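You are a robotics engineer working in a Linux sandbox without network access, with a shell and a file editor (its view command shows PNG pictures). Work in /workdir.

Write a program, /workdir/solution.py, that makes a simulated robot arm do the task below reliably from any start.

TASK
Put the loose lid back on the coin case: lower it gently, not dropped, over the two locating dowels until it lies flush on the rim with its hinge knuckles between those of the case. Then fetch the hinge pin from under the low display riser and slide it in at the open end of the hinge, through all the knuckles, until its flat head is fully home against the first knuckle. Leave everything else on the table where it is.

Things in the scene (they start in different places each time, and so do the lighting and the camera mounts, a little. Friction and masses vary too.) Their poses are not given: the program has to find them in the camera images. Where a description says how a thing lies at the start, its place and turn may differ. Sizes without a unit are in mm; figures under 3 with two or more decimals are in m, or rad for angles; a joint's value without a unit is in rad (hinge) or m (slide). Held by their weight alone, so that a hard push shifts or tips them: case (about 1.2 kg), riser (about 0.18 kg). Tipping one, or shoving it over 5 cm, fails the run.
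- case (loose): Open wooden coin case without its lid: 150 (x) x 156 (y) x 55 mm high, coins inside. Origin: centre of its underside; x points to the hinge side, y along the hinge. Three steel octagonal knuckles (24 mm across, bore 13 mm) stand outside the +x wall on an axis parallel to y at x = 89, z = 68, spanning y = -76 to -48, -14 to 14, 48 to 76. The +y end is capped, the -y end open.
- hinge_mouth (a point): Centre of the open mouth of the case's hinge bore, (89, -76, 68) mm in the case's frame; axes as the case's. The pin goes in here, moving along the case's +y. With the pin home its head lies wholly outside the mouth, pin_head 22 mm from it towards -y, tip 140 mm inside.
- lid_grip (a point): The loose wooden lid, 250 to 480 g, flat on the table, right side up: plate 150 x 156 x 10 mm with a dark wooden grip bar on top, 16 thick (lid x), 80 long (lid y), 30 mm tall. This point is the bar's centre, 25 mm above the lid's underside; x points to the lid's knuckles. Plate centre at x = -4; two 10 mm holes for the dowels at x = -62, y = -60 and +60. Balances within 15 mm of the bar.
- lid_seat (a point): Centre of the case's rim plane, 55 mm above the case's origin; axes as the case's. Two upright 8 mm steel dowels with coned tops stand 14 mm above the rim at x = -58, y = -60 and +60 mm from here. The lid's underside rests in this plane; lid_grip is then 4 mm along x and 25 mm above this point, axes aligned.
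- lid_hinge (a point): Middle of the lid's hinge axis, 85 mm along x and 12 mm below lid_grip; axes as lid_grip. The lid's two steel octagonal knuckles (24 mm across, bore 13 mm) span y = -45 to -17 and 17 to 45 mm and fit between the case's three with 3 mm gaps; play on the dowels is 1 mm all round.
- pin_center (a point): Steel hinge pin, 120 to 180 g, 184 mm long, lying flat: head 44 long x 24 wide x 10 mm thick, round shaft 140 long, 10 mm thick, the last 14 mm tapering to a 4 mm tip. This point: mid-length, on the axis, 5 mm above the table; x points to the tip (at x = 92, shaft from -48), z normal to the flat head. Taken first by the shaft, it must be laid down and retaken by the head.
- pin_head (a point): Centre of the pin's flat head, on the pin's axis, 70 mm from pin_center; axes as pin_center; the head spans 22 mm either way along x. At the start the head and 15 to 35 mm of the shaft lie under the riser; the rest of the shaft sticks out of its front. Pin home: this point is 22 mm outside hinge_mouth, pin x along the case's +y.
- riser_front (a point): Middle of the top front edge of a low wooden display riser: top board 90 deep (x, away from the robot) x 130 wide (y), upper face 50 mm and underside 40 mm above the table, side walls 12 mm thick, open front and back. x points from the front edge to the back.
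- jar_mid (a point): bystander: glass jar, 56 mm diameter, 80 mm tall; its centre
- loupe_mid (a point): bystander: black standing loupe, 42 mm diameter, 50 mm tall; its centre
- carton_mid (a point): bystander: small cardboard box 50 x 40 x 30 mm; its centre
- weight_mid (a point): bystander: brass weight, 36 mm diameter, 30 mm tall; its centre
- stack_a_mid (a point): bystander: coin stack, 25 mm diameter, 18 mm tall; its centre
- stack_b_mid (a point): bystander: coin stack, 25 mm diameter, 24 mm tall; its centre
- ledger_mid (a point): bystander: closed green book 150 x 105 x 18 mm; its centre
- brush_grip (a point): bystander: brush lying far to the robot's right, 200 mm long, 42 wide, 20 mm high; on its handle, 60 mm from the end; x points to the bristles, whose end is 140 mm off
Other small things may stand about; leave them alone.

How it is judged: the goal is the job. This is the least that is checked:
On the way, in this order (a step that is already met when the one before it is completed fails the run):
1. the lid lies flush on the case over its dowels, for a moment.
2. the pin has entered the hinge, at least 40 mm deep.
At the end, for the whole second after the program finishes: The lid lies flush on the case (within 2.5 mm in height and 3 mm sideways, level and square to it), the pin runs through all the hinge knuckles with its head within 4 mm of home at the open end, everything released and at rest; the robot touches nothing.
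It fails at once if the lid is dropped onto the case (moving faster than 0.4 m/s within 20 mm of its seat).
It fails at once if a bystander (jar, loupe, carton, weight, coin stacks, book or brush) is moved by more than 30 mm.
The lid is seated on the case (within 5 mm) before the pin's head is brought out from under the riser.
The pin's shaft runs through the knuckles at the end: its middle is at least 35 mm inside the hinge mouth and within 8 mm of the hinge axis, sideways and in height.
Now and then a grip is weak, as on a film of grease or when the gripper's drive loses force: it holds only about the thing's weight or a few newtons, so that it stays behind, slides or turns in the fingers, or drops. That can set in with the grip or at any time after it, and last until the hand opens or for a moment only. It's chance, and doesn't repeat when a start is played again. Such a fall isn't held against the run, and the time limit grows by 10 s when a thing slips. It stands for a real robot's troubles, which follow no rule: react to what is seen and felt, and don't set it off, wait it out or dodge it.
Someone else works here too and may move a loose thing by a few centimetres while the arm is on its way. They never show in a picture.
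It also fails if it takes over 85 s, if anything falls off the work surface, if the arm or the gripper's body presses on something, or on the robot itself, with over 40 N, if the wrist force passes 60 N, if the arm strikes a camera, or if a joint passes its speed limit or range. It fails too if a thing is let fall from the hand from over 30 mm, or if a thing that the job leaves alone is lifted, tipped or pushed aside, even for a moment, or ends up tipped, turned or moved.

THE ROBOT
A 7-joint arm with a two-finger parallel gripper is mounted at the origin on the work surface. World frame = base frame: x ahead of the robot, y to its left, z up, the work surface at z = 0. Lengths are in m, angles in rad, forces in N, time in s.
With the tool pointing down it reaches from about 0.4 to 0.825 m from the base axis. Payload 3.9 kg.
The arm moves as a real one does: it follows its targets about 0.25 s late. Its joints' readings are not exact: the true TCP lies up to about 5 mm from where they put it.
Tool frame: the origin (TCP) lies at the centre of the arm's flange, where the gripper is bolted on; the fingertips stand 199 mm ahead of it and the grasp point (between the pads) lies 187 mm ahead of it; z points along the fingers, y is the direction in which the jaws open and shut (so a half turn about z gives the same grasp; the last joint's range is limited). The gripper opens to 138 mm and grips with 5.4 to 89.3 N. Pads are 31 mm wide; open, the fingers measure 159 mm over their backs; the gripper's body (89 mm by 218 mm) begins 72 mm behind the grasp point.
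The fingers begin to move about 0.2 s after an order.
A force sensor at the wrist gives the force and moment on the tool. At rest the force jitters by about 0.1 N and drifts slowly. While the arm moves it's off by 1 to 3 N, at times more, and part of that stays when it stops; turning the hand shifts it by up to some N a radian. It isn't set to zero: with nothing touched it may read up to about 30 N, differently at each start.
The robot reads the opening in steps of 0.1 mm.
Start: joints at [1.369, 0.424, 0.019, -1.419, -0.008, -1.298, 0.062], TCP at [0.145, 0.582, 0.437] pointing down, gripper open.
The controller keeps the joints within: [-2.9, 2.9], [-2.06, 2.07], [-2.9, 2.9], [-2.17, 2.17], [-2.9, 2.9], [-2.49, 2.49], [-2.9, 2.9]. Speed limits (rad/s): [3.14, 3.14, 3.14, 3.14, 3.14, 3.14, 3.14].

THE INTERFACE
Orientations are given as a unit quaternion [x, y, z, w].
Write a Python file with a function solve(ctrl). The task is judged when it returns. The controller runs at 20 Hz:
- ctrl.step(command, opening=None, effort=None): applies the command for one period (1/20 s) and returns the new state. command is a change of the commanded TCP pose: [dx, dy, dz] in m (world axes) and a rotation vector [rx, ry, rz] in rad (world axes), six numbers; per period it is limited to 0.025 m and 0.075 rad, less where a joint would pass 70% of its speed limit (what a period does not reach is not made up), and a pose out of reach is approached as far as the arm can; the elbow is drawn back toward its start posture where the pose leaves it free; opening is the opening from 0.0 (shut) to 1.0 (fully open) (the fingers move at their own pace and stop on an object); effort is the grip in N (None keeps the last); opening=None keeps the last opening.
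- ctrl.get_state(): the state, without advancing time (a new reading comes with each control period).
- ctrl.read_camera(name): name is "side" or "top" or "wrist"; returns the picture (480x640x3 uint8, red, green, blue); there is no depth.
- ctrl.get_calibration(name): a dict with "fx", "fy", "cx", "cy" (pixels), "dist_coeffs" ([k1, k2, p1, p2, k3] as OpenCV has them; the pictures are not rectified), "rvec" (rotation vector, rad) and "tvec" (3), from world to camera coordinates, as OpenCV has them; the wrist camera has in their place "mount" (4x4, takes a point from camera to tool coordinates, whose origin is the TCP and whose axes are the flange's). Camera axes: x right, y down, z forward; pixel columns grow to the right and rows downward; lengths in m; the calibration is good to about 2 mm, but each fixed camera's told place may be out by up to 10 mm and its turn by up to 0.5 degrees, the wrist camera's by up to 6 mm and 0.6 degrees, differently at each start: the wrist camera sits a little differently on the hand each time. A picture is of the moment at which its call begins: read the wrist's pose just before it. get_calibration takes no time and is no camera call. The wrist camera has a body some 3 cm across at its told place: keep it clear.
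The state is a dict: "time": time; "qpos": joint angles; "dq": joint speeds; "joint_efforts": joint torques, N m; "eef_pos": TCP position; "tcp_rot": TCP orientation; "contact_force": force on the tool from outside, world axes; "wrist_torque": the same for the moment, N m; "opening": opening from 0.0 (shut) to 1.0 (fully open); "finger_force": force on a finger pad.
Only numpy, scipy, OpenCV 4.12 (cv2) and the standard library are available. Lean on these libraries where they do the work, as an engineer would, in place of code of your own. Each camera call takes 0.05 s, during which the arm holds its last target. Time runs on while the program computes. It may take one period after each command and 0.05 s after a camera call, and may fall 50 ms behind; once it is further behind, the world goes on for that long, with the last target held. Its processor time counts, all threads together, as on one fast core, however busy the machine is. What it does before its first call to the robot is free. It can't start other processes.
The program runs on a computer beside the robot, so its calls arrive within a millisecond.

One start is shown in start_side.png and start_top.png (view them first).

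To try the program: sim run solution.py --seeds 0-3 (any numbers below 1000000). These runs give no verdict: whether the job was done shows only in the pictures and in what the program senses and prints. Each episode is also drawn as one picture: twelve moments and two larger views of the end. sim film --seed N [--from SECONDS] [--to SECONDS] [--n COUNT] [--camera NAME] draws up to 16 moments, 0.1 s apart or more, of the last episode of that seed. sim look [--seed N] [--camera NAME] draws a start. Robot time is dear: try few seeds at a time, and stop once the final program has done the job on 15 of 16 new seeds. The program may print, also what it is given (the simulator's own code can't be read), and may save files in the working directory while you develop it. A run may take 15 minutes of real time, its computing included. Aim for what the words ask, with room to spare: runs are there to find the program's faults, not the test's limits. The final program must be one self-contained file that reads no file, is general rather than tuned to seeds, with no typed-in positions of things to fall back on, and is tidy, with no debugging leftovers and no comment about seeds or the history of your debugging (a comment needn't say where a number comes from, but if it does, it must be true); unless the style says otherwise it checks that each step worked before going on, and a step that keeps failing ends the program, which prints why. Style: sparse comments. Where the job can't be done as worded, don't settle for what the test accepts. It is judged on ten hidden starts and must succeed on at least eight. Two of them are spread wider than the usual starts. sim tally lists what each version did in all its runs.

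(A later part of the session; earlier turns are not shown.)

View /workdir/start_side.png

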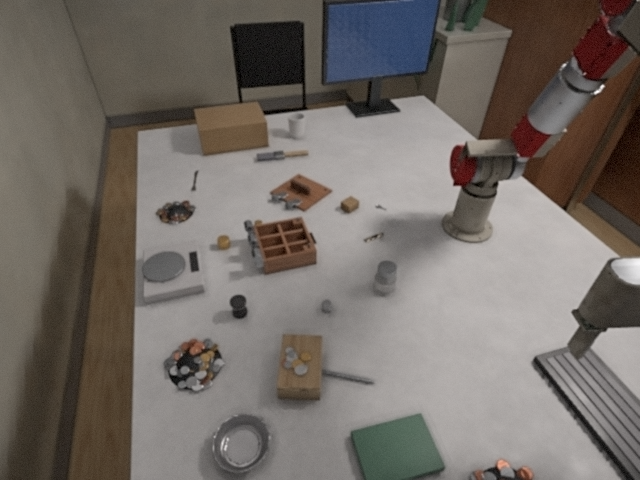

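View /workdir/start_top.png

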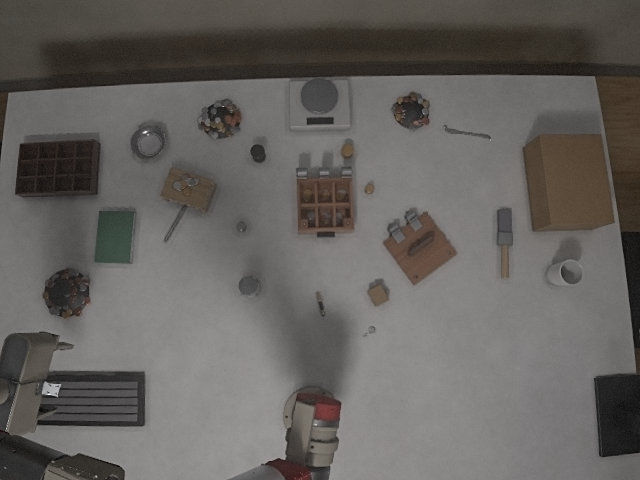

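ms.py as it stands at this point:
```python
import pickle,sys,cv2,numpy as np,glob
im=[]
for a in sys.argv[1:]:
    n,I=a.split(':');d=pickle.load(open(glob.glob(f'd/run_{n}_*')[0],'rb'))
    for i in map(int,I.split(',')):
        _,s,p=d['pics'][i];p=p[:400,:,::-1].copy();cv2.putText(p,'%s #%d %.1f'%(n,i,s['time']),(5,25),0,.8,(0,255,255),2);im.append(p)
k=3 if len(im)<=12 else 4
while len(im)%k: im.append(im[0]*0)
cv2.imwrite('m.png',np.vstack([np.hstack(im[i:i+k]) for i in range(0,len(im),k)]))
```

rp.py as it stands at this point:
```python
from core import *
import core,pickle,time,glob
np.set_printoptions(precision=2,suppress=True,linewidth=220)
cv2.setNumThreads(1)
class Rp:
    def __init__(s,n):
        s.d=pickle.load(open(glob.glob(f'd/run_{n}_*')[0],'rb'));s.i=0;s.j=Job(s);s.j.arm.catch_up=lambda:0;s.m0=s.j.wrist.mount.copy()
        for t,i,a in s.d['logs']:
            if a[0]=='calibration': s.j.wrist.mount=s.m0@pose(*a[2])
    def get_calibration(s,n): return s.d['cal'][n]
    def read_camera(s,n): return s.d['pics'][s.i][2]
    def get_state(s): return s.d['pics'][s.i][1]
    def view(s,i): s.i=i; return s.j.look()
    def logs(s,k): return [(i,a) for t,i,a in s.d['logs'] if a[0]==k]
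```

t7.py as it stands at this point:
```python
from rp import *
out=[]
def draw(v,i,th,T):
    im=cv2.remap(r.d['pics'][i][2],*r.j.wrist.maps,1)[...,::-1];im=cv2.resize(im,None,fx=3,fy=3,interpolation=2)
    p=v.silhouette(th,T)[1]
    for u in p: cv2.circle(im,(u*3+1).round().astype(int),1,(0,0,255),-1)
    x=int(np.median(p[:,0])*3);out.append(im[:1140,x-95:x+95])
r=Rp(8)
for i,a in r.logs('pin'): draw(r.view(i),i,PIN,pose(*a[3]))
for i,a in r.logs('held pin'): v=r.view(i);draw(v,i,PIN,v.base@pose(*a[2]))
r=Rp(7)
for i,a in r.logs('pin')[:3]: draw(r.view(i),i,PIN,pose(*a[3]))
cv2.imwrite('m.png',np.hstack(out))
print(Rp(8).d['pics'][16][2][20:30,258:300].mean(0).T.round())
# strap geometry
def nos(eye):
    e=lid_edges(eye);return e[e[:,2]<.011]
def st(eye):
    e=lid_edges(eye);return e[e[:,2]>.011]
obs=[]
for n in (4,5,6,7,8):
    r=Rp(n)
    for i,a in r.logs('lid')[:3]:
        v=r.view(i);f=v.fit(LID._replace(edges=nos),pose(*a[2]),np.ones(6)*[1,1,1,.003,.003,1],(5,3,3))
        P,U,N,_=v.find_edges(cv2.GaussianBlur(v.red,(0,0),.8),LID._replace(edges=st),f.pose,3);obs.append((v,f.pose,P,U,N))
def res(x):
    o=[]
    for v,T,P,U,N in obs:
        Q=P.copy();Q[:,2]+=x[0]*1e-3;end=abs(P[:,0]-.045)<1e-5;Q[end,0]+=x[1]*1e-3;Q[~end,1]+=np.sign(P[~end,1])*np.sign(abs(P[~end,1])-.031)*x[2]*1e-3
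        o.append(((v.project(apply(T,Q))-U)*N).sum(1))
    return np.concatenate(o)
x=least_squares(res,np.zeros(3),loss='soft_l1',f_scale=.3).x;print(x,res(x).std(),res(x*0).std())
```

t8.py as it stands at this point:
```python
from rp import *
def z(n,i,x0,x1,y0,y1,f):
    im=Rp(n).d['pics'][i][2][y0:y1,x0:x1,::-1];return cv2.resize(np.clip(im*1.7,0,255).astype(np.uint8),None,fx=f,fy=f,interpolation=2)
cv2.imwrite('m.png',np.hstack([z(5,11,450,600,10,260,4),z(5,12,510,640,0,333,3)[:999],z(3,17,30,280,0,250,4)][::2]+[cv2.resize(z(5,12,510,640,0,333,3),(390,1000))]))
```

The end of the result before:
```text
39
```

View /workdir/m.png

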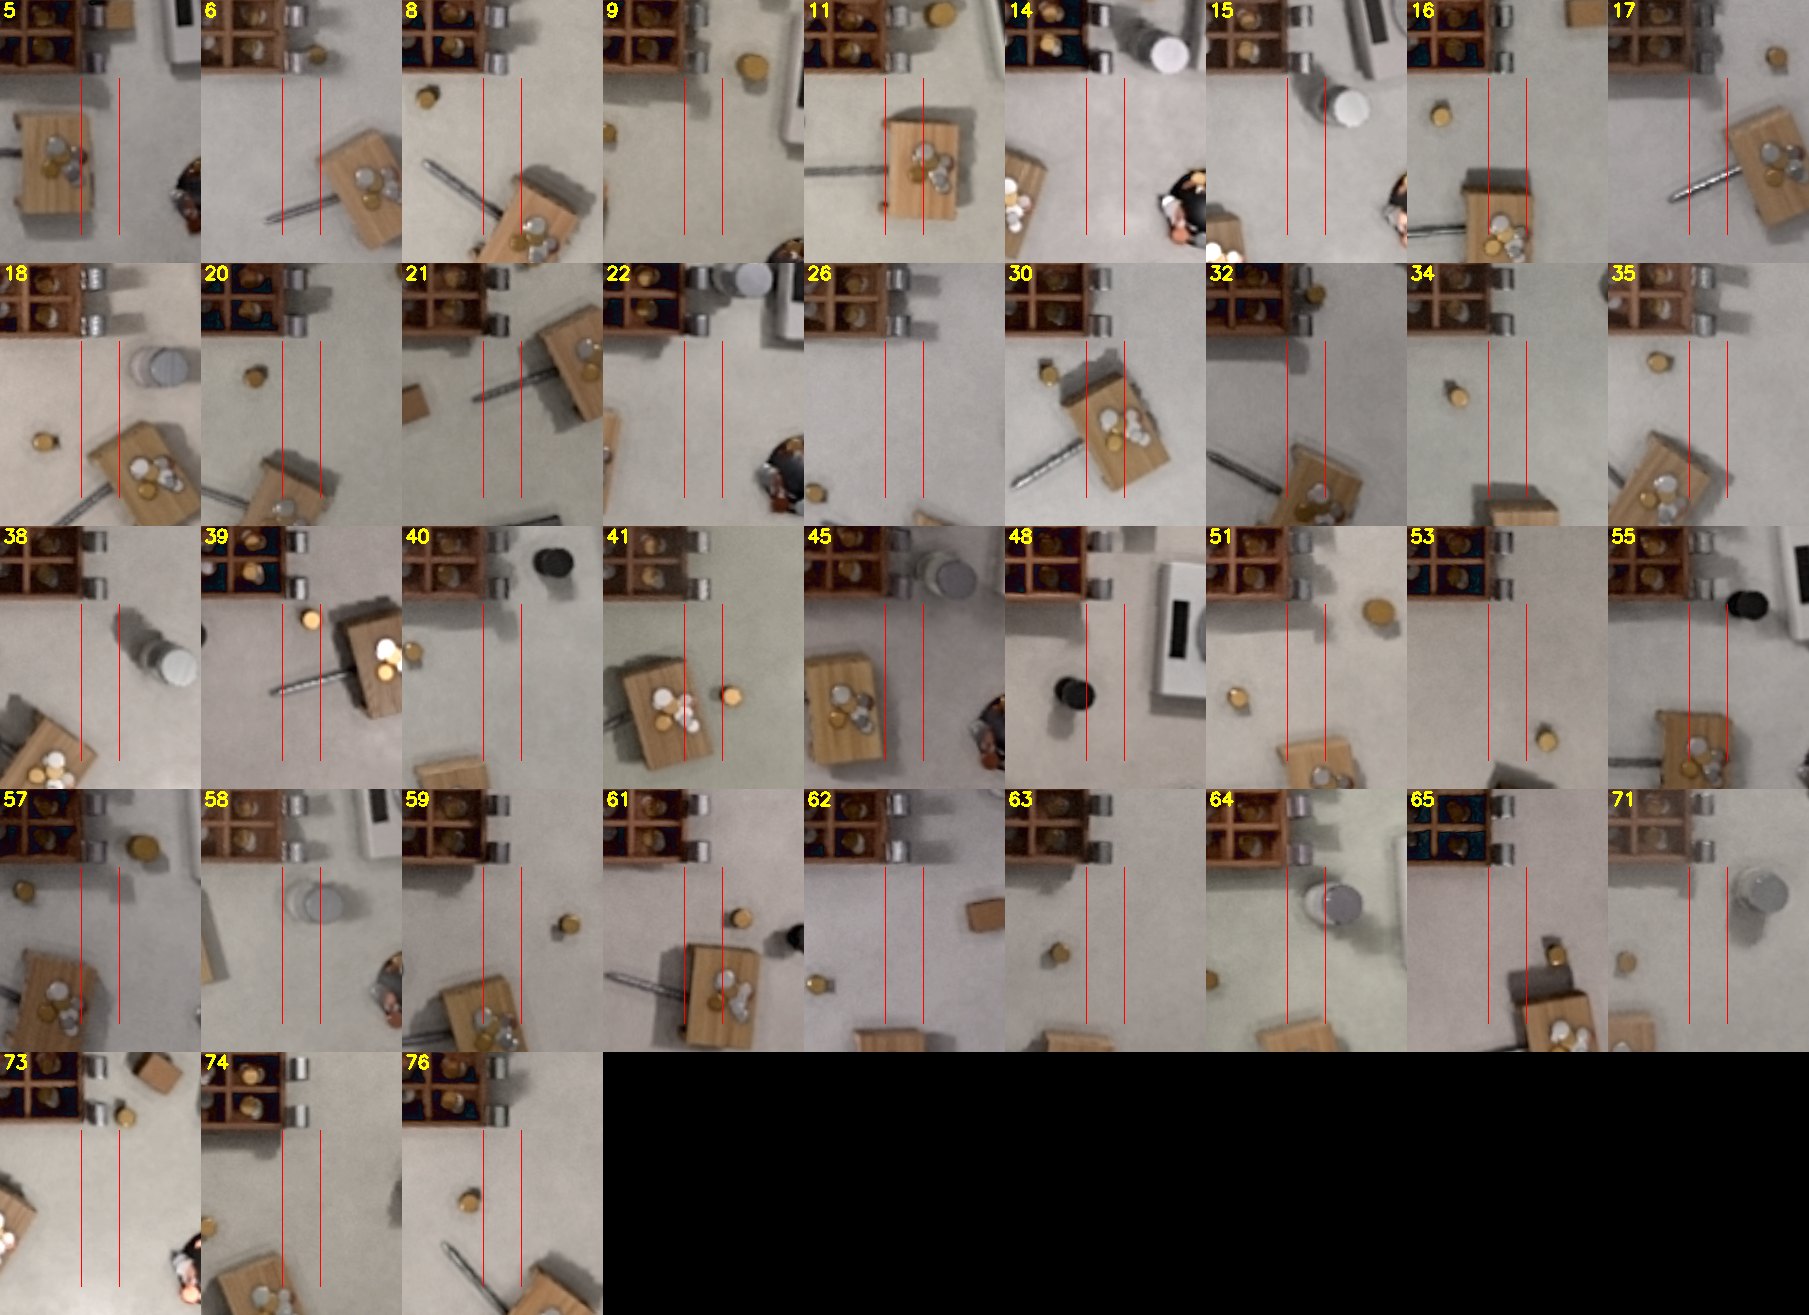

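```bash
cd /workdir && sim film --seed 52 --from 59.4 --to 61 --n 6 --camera top; python3 ms.py 14:9,11,13,16,17,19 19:16,17,20; python3 - <<'EOF'
from rp import *
r=Rp(19)
case=pose(*r.logs('lid')[-5][1][2]); case[2,3]-=.055; home=case@PIN_HOME
for st,c,k in r.d['steps']:
    if 54.2<st['time']<55.9:
        r.j.arm.state=st; print('%.2f'%st['time'],offset(home,r.j.arm.hand)*1e3,'g%.1f f%.0f'%(st['opening']*138,st['finger_force']),np.array(st['contact_force'])@home[:3,:3],np.array(st['wrist_torque'])@home[:3,:3],k or '')
for n in (4,5):
    r=Rp(n); print([(a[0],a[1:]) for t,i,a in r.d['logs'] if 16<t<24 and a[0] in('lid','contact','seated','case')])
EOF
```

View /workdir/m.png

```text
picture: /workdir/pics/part_3_52.png
54.25 [-5.4   1.76  1.52 -9.66 -1.75 17.71] g23.5 f79 [-16.34 -20.09 -10.33] [-0.29  0.22 -0.08] 
54.30 [-5.03  1.74  1.54 -9.67 -1.74 17.62] g23.5 f79 [-16.5  -20.38 -10.46] [-0.28  0.23 -0.08] 
54.35 [-4.65  1.75  1.55 -9.65 -1.77 17.55] g23.5 f79 [-16.69 -20.19 -10.32] [-0.28  0.22 -0.08] 
54.40 [-4.29  1.76  1.56 -9.63 -1.77 17.5 ] g23.5 f79 [-16.84 -20.26 -10.26] [-0.26  0.22 -0.06] 
54.45 [-3.92  1.76  1.56 -9.61 -1.8  17.46] g23.5 f79 [-16.73 -20.14 -10.1 ] [-0.26  0.22 -0.08] 
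54.50 [-3.56  1.75  1.59 -9.63 -1.8  17.44] g23.5 f79 [-16.87 -20.17  -9.94] [-0.26  0.21 -0.07] 
54.55 [-3.2   1.75  1.59 -9.6  -1.81 17.43] g23.5 f79 [-16.81 -20.17 -10.02] [-0.25  0.21 -0.07] 
54.60 [-2.84  1.76  1.6  -9.59 -1.81 17.44] g23.5 f79 [-16.75 -20.18  -9.96] [-0.26  0.21 -0.07] 
54.65 [-2.81  1.76  1.63 -9.64 -1.47 17.31] g23.5 f79 [-17.   -20.25 -10.09] [-0.27  0.31 -0.07] 
54.70 [-2.83  1.84  1.63 -9.55 -1.68 16.49] g23.5 f79 [-16.69 -20.09  -9.86] [-0.24  0.24 -0.06] 
54.75 [-2.82  1.87  1.62 -9.56 -1.8  15.87] g23.5 f79 [-16.81 -20.11  -9.74] [-0.24  0.23 -0.03] 
54.80 [-2.82  1.87  1.63 -9.66 -1.73 15.39] g23.5 f79 [-16.95 -20.    -9.79] [-0.19  0.26 -0.02] 
54.85 [-2.83  1.88  1.64 -9.75 -1.68 14.76] g23.5 f79 [-17.15 -19.94  -9.82] [-0.18  0.27 -0.  ] 
54.90 [-2.83  1.9   1.64 -9.79 -1.73 13.92] g23.5 f79 [-17.   -19.81  -9.85] [-0.19  0.27 -0.03] 
54.95 [-2.79  1.91  1.66 -9.84 -1.2  13.87] g23.5 f79 [-18.14 -19.73 -10.43] [-0.19  0.51 -0.02] 
55.00 [ -2.76   1.88   1.73 -10.    -0.57  14.86] g23.5 f79 [-19.   -19.69 -10.23] [-0.19  0.68 -0.03] 
55.05 [ -2.71   1.84   1.77 -10.09   0.23  15.18] g23.5 f79 [-19.46 -19.94 -10.43] [-0.21  0.75 -0.03] 
55.15 [ -2.01   1.53   1.87 -10.54   1.4   17.58] g23.5 f79 [-19.51 -20.62 -10.67] [-0.31  0.78 -0.03] {'opening': 0.24637681159420288, 'effort': 80.0}
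55.20 [ -1.8    1.45   1.91 -10.58   2.16  18.85] g23.5 f79 [-19.67 -20.49 -10.39] [-0.33  0.77 -0.03] 
55.25 [ -1.67   1.39   1.95 -10.57   2.82  19.77] g23.5 f79 [-19.56 -20.34 -10.4 ] [-0.35  0.77 -0.03] 
55.30 [ -1.39   1.32   1.97 -10.79   2.54  19.47] g23.5 f79 [-19.7  -20.57 -10.41] [-0.38  0.82 -0.04] 
55.35 [  1.36   1.59   1.83 -10.99  -5.07  18.73] g28.8 f0 [-15.43 -20.73  -9.55] [-0.24 -0.01 -0.02] 
55.40 [ 3.64  2.05  1.51 -8.93 -5.77 14.89] g32.3 f0 [-16.89 -19.07  -9.98] [-0.14  0.12 -0.05] 
55.45 [ 5.47  1.96  1.74 -8.72 -5.53 19.22] g33.4 f0 [-17.17 -19.02  -8.3 ] [-0.14  0.22 -0.01] 
55.50 [ 7.09  1.56  1.69 -9.28 -5.1  24.53] g33.8 f1 [-17.67 -19.45  -8.51] [-0.16  0.53 -0.01] 
55.55 [ 7.79  1.3   1.79 -9.88 -5.31 33.56] g33.9 f1 [-16.59 -19.65  -8.31] [-0.14  0.43  0.02] 
55.60 [ 7.03  1.58  1.81 -9.6  -5.45 29.22] g33.9 f0 [-16.41 -20.53 -10.51] [-0.29  0.18 -0.02] 
55.65 [ 6.21  3.36  2.96 -5.94 -5.5  26.35] g34.1 f0 [-16.29 -20.42  -9.67] [-0.21  0.16 -0.01] 
55.70 [ 5.34  5.48  5.65 -2.21 -5.17 23.57] g34.1 f0 [-15.57 -19.63 -10.17] [-0.24  0.08 -0.03] 
55.75 [ 4.4   6.12 10.38 -0.69 -4.1  22.27] g34.1 f0 [-17.44 -19.57  -9.92] [-0.12  0.15 -0.01] 
55.80 [ 3.49  5.82 16.67 -1.27 -3.   21.11] g34.1 f0 [-17.02 -19.92 -10.31] [-0.13  0.18  0.01] 
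55.85 [ 2.7   4.72 23.43 -4.02 -1.93 20.12] g34.1 f0 [-17.12 -20.07  -9.74] [-0.17  0.16 -0.03] 
[('contact', (np.float64(0.00032042056267099495), array([0., 0., 0., 0., 0., 0.]))), ('lid', (np.float64(0.9852216748768473), array([ 0.55, -0.06,  0.06,  0.  , -0.01, -0.19]), array([ 0.  , -0.  , -0.  ,  0.  , -0.01,  0.  ])))]
[('case', (np.float64(1.0), array([ 0.58,  0.11,  0.  ,  0.  , -0.  ,  0.19]))), ('contact', (np.float64(0.0006792011848893442), array([0., 0., 0., 0., 0., 0.]))), ('lid', (np.float64(0.9950248756218906), array([ 0.58,  0.11,  0.06,  0.01, -0.01,  0.19]), array([ 0.  , -0.  ,  0.  ,  0.  , -0.01,  0.  ])))]
```

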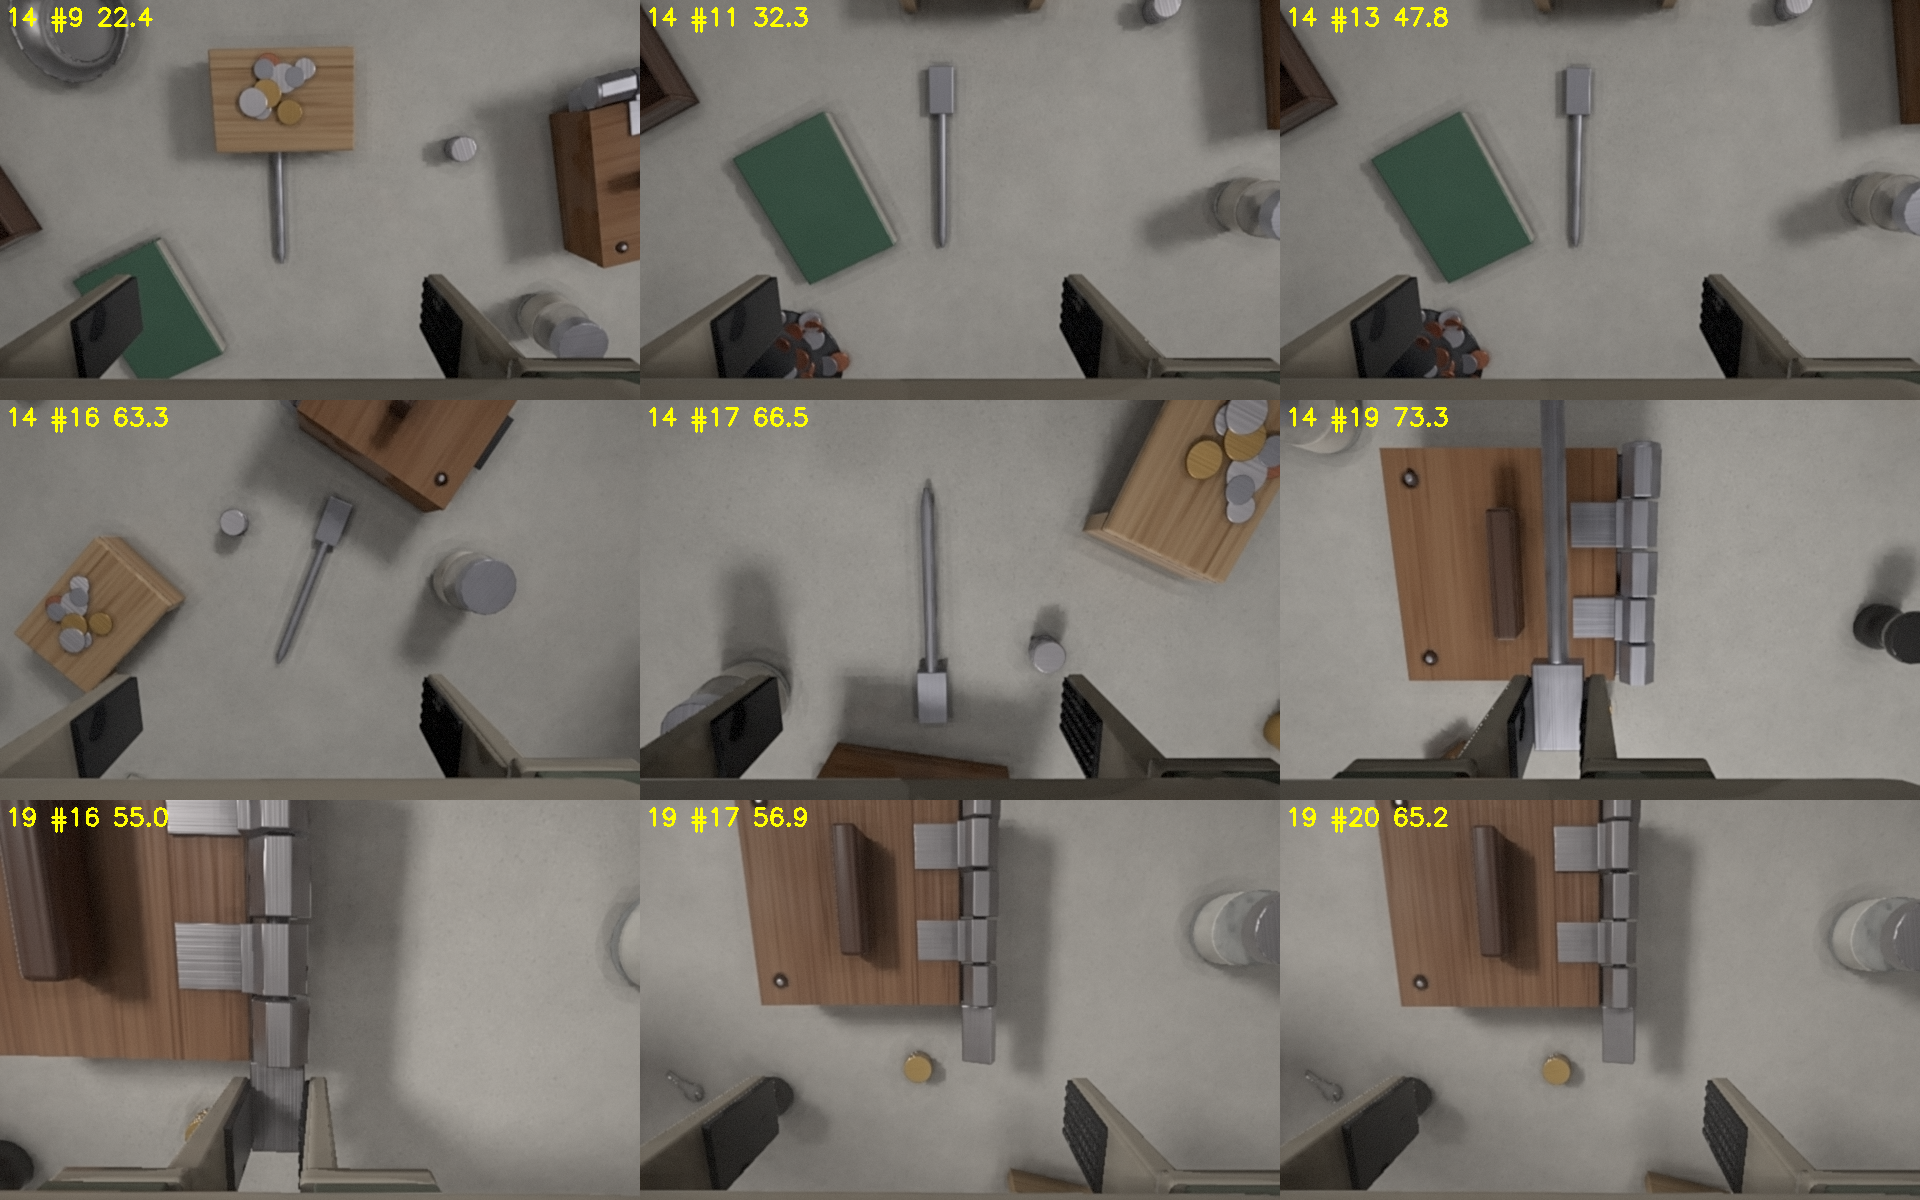

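View /workdir/pics/part_3_52.png

```bash
cd /workdir && cat > t7.py <<'EOF'
from rp import *
for n in (4,5):
    r=Rp(n); print([a[3]*1e3 for t,i,a in r.d['logs'] if 16<t<24 and a[0] in('lid',) and len(a)>3])
def cap_edges(eye,R=24):
    a=np.linspace(0,2*np.pi,40,endpoint=False); u=np.c_[np.cos(a),np.sin(a),0*a]
    return np.c_[u*R*MM+[0,0,.08],u]
JAR=Thing('jar',80,cap_edges,True,[])
grid=np.array([pose(x,y) for x in np.arange(-60,60.1,1)*MM for y in np.arange(-60,60.1,1)*MM])
out=[]
for n in (9,10,11,12,13,14,15,16,17,18,19):
    r=Rp(n)
    for i,(name,st,im) in enumerate(r.d['pics']):
        if name!='wrist' or st['eef_pos'][2]-.199<.18: continue
        v=r.view(i); c=(v.base@pose(.03,-.02))[:2,3]
        res=[]
        for dx in (-.08,.04):
            for dy in (-.18,-.06,.06,.18):
                T=upright(v.base@pose(.06+dx,dy),0)
                res.append(v.align(JAR,T,grid))
        T,s=max(res,key=lambda a:a[1])
        img=cv2.remap(im,*r.j.wrist.maps,1)[...,::-1].copy()
        for p in v.project(apply(T,cap_edges(0)[:,:3])).astype(int): cv2.circle(img,p,2,(0,0,255),-1)
        cv2.putText(img,'%d:%d %.2f'%(n,i,s),(5,35),0,1.3,(0,255,255),3); out.append(cv2.resize(img[:400],None,fx=.4,fy=.4,interpolation=cv2.INTER_AREA))
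while len(out)%7: out.append(out[0]*0)
cv2.imwrite('m.png',np.vstack([np.hstack(out[i:i+7]) for i in range(0,len(out),7)]))
EOF
python3 t7.py && echo ok
```

View /workdir/m.png

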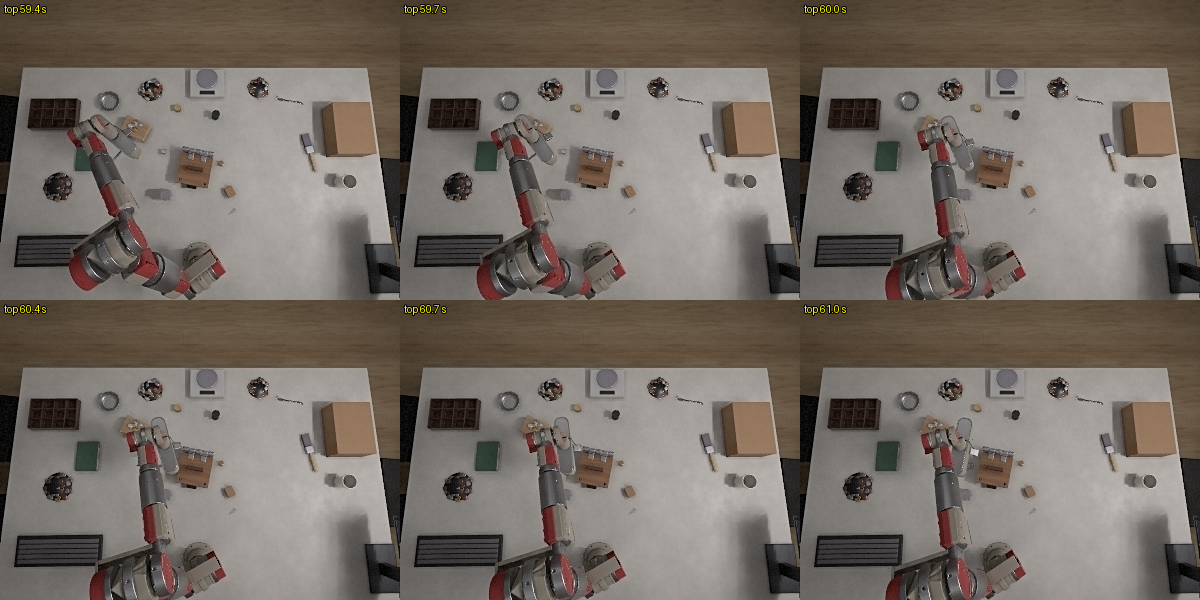

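```text
[array([  0.92,  -0.08,  -0.17,   4.07, -10.04,   0.6 ])]
[array([  0.96,  -0.27,   0.23,   4.74, -10.51,   0.06])]
ok
```

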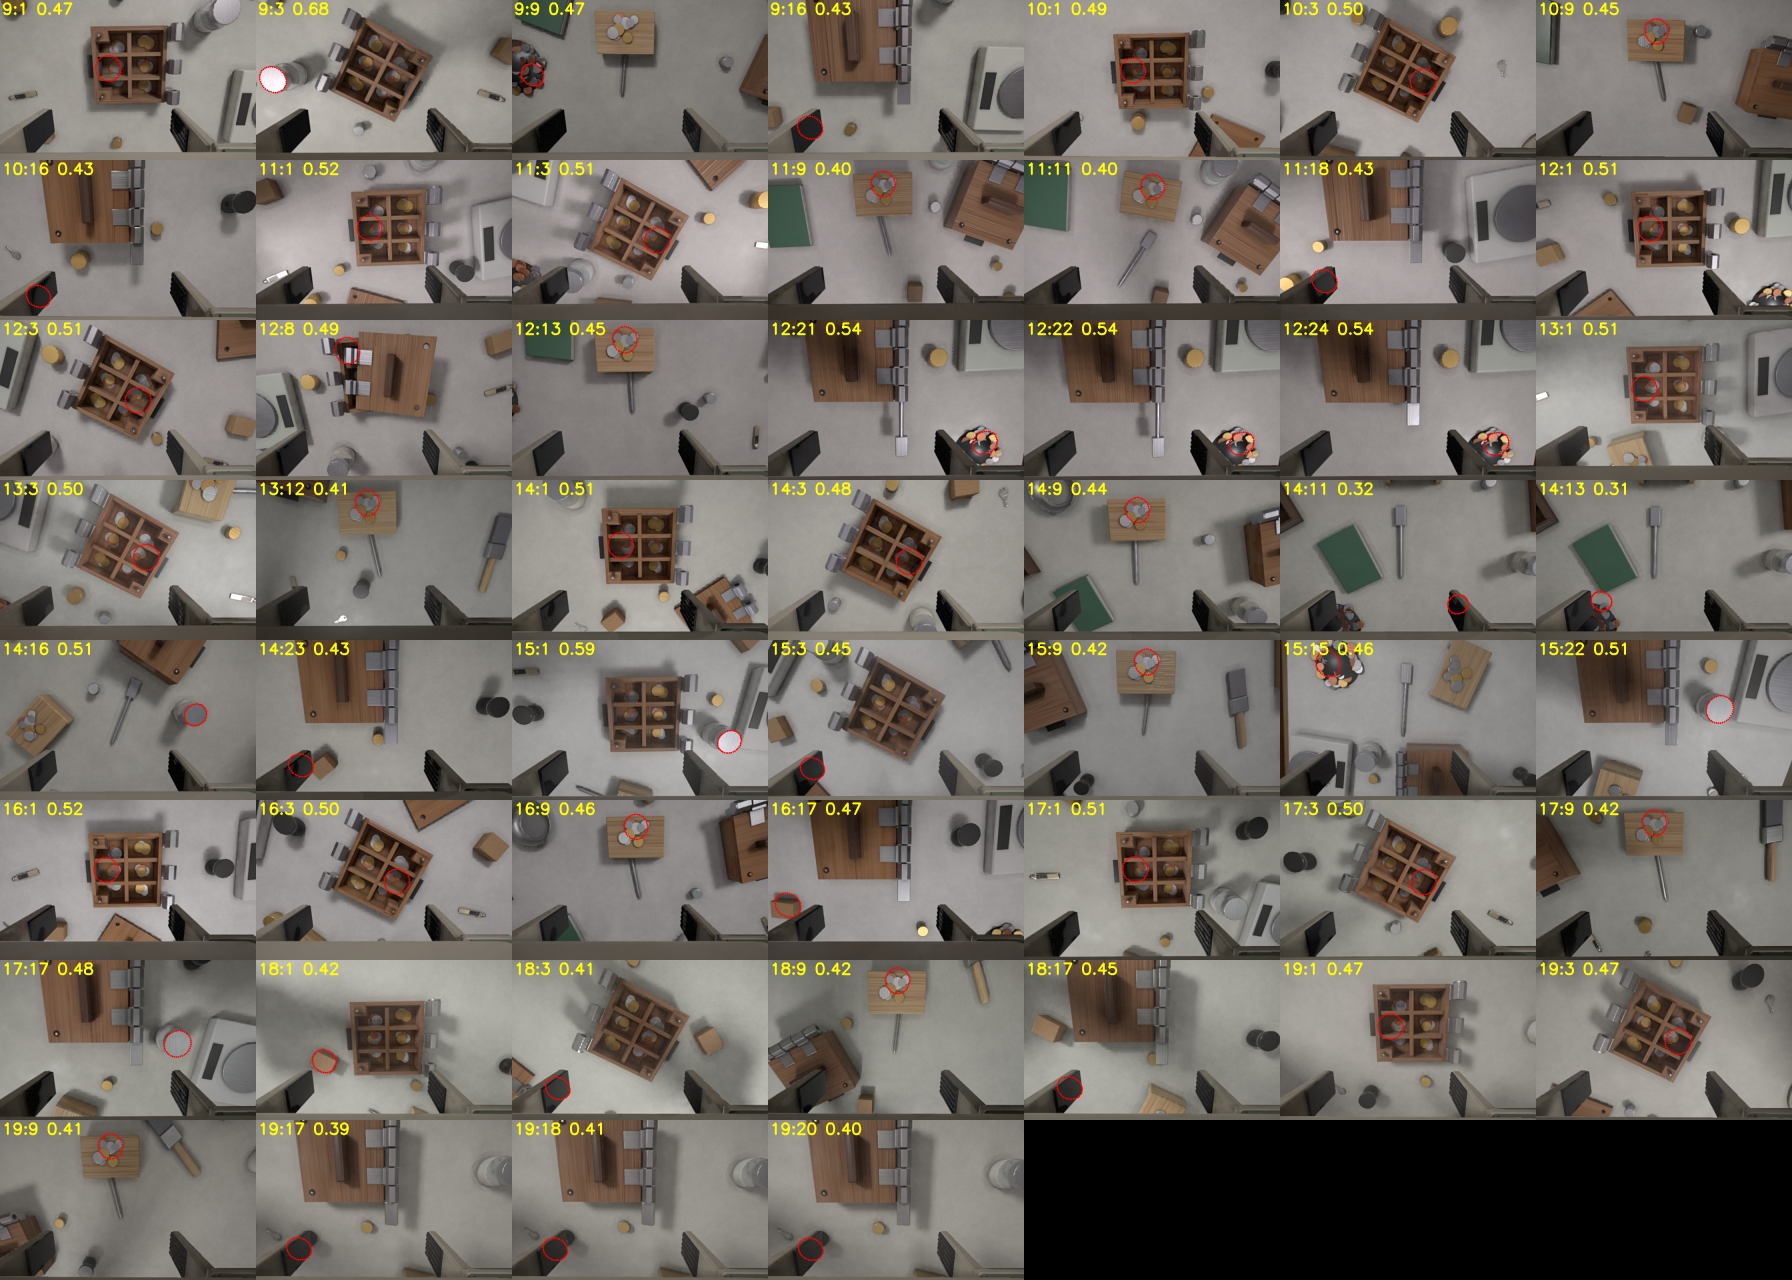

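```bash
cd /workdir && cat > t8.py <<'EOF'
from rp import *
import sys
out=[]
for n in (6,7,8,9,10,11,12,13,14,15,16,17,18,19):
    r=Rp(n)
    for i,(name,st,im) in enumerate(r.d['pics']):
        if name!='wrist' or st['eef_pos'][2]-.199<.14: continue
        v=r.view(i); c=(v.base@pose(.04,-.02))[:2,3]; cell=.0008
        t=time.time()
        g=cv2.convertScaleAbs(v.plan(cv2.GaussianBlur(v.grey,(0,0),1),c,.2,cell,r.j.table+.08),alpha=180)
        cs=cv2.HoughCircles(g,cv2.HOUGH_GRADIENT_ALT,1.5,20,param1=float(sys.argv[1]),param2=float(sys.argv[2]),minRadius=int(.0215/cell),maxRadius=int(.0265/cell))
        dt=time.time()-t
        img=cv2.remap(im,*r.j.wrist.maps,1)[...,::-1].copy(); txt=''
        for x,y,R in ([] if cs is None else cs[0]):
            P=c+(np.array([x,y])-g.shape[0]//2)*cell; a=np.linspace(0,6.28,30)
            for p in v.project(np.c_[P[0]+R*cell*np.cos(a),P[1]+R*cell*np.sin(a),0*a+.08]).astype(int): cv2.circle(img,p,3,(0,0,255),-1)
            txt+=' %.1f'%(R*cell*1e3)
        cv2.putText(img,'%d:%d%s'%(n,i,txt),(5,45),0,1.6,(0,255,255),4); out.append(cv2.resize(img[:400],None,fx=.3,fy=.3,interpolation=cv2.INTER_AREA))
print(dt)
while len(out)%10: out.append(out[0]*0)
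cv2.imwrite('m.png',np.vstack([np.hstack(out[i:i+10]) for i in range(0,len(out),10)]))
EOF
python3 t8.py 40 0.6 && echo ok
```

View /workdir/m.png

```text
0.014691352844238281
ok
```

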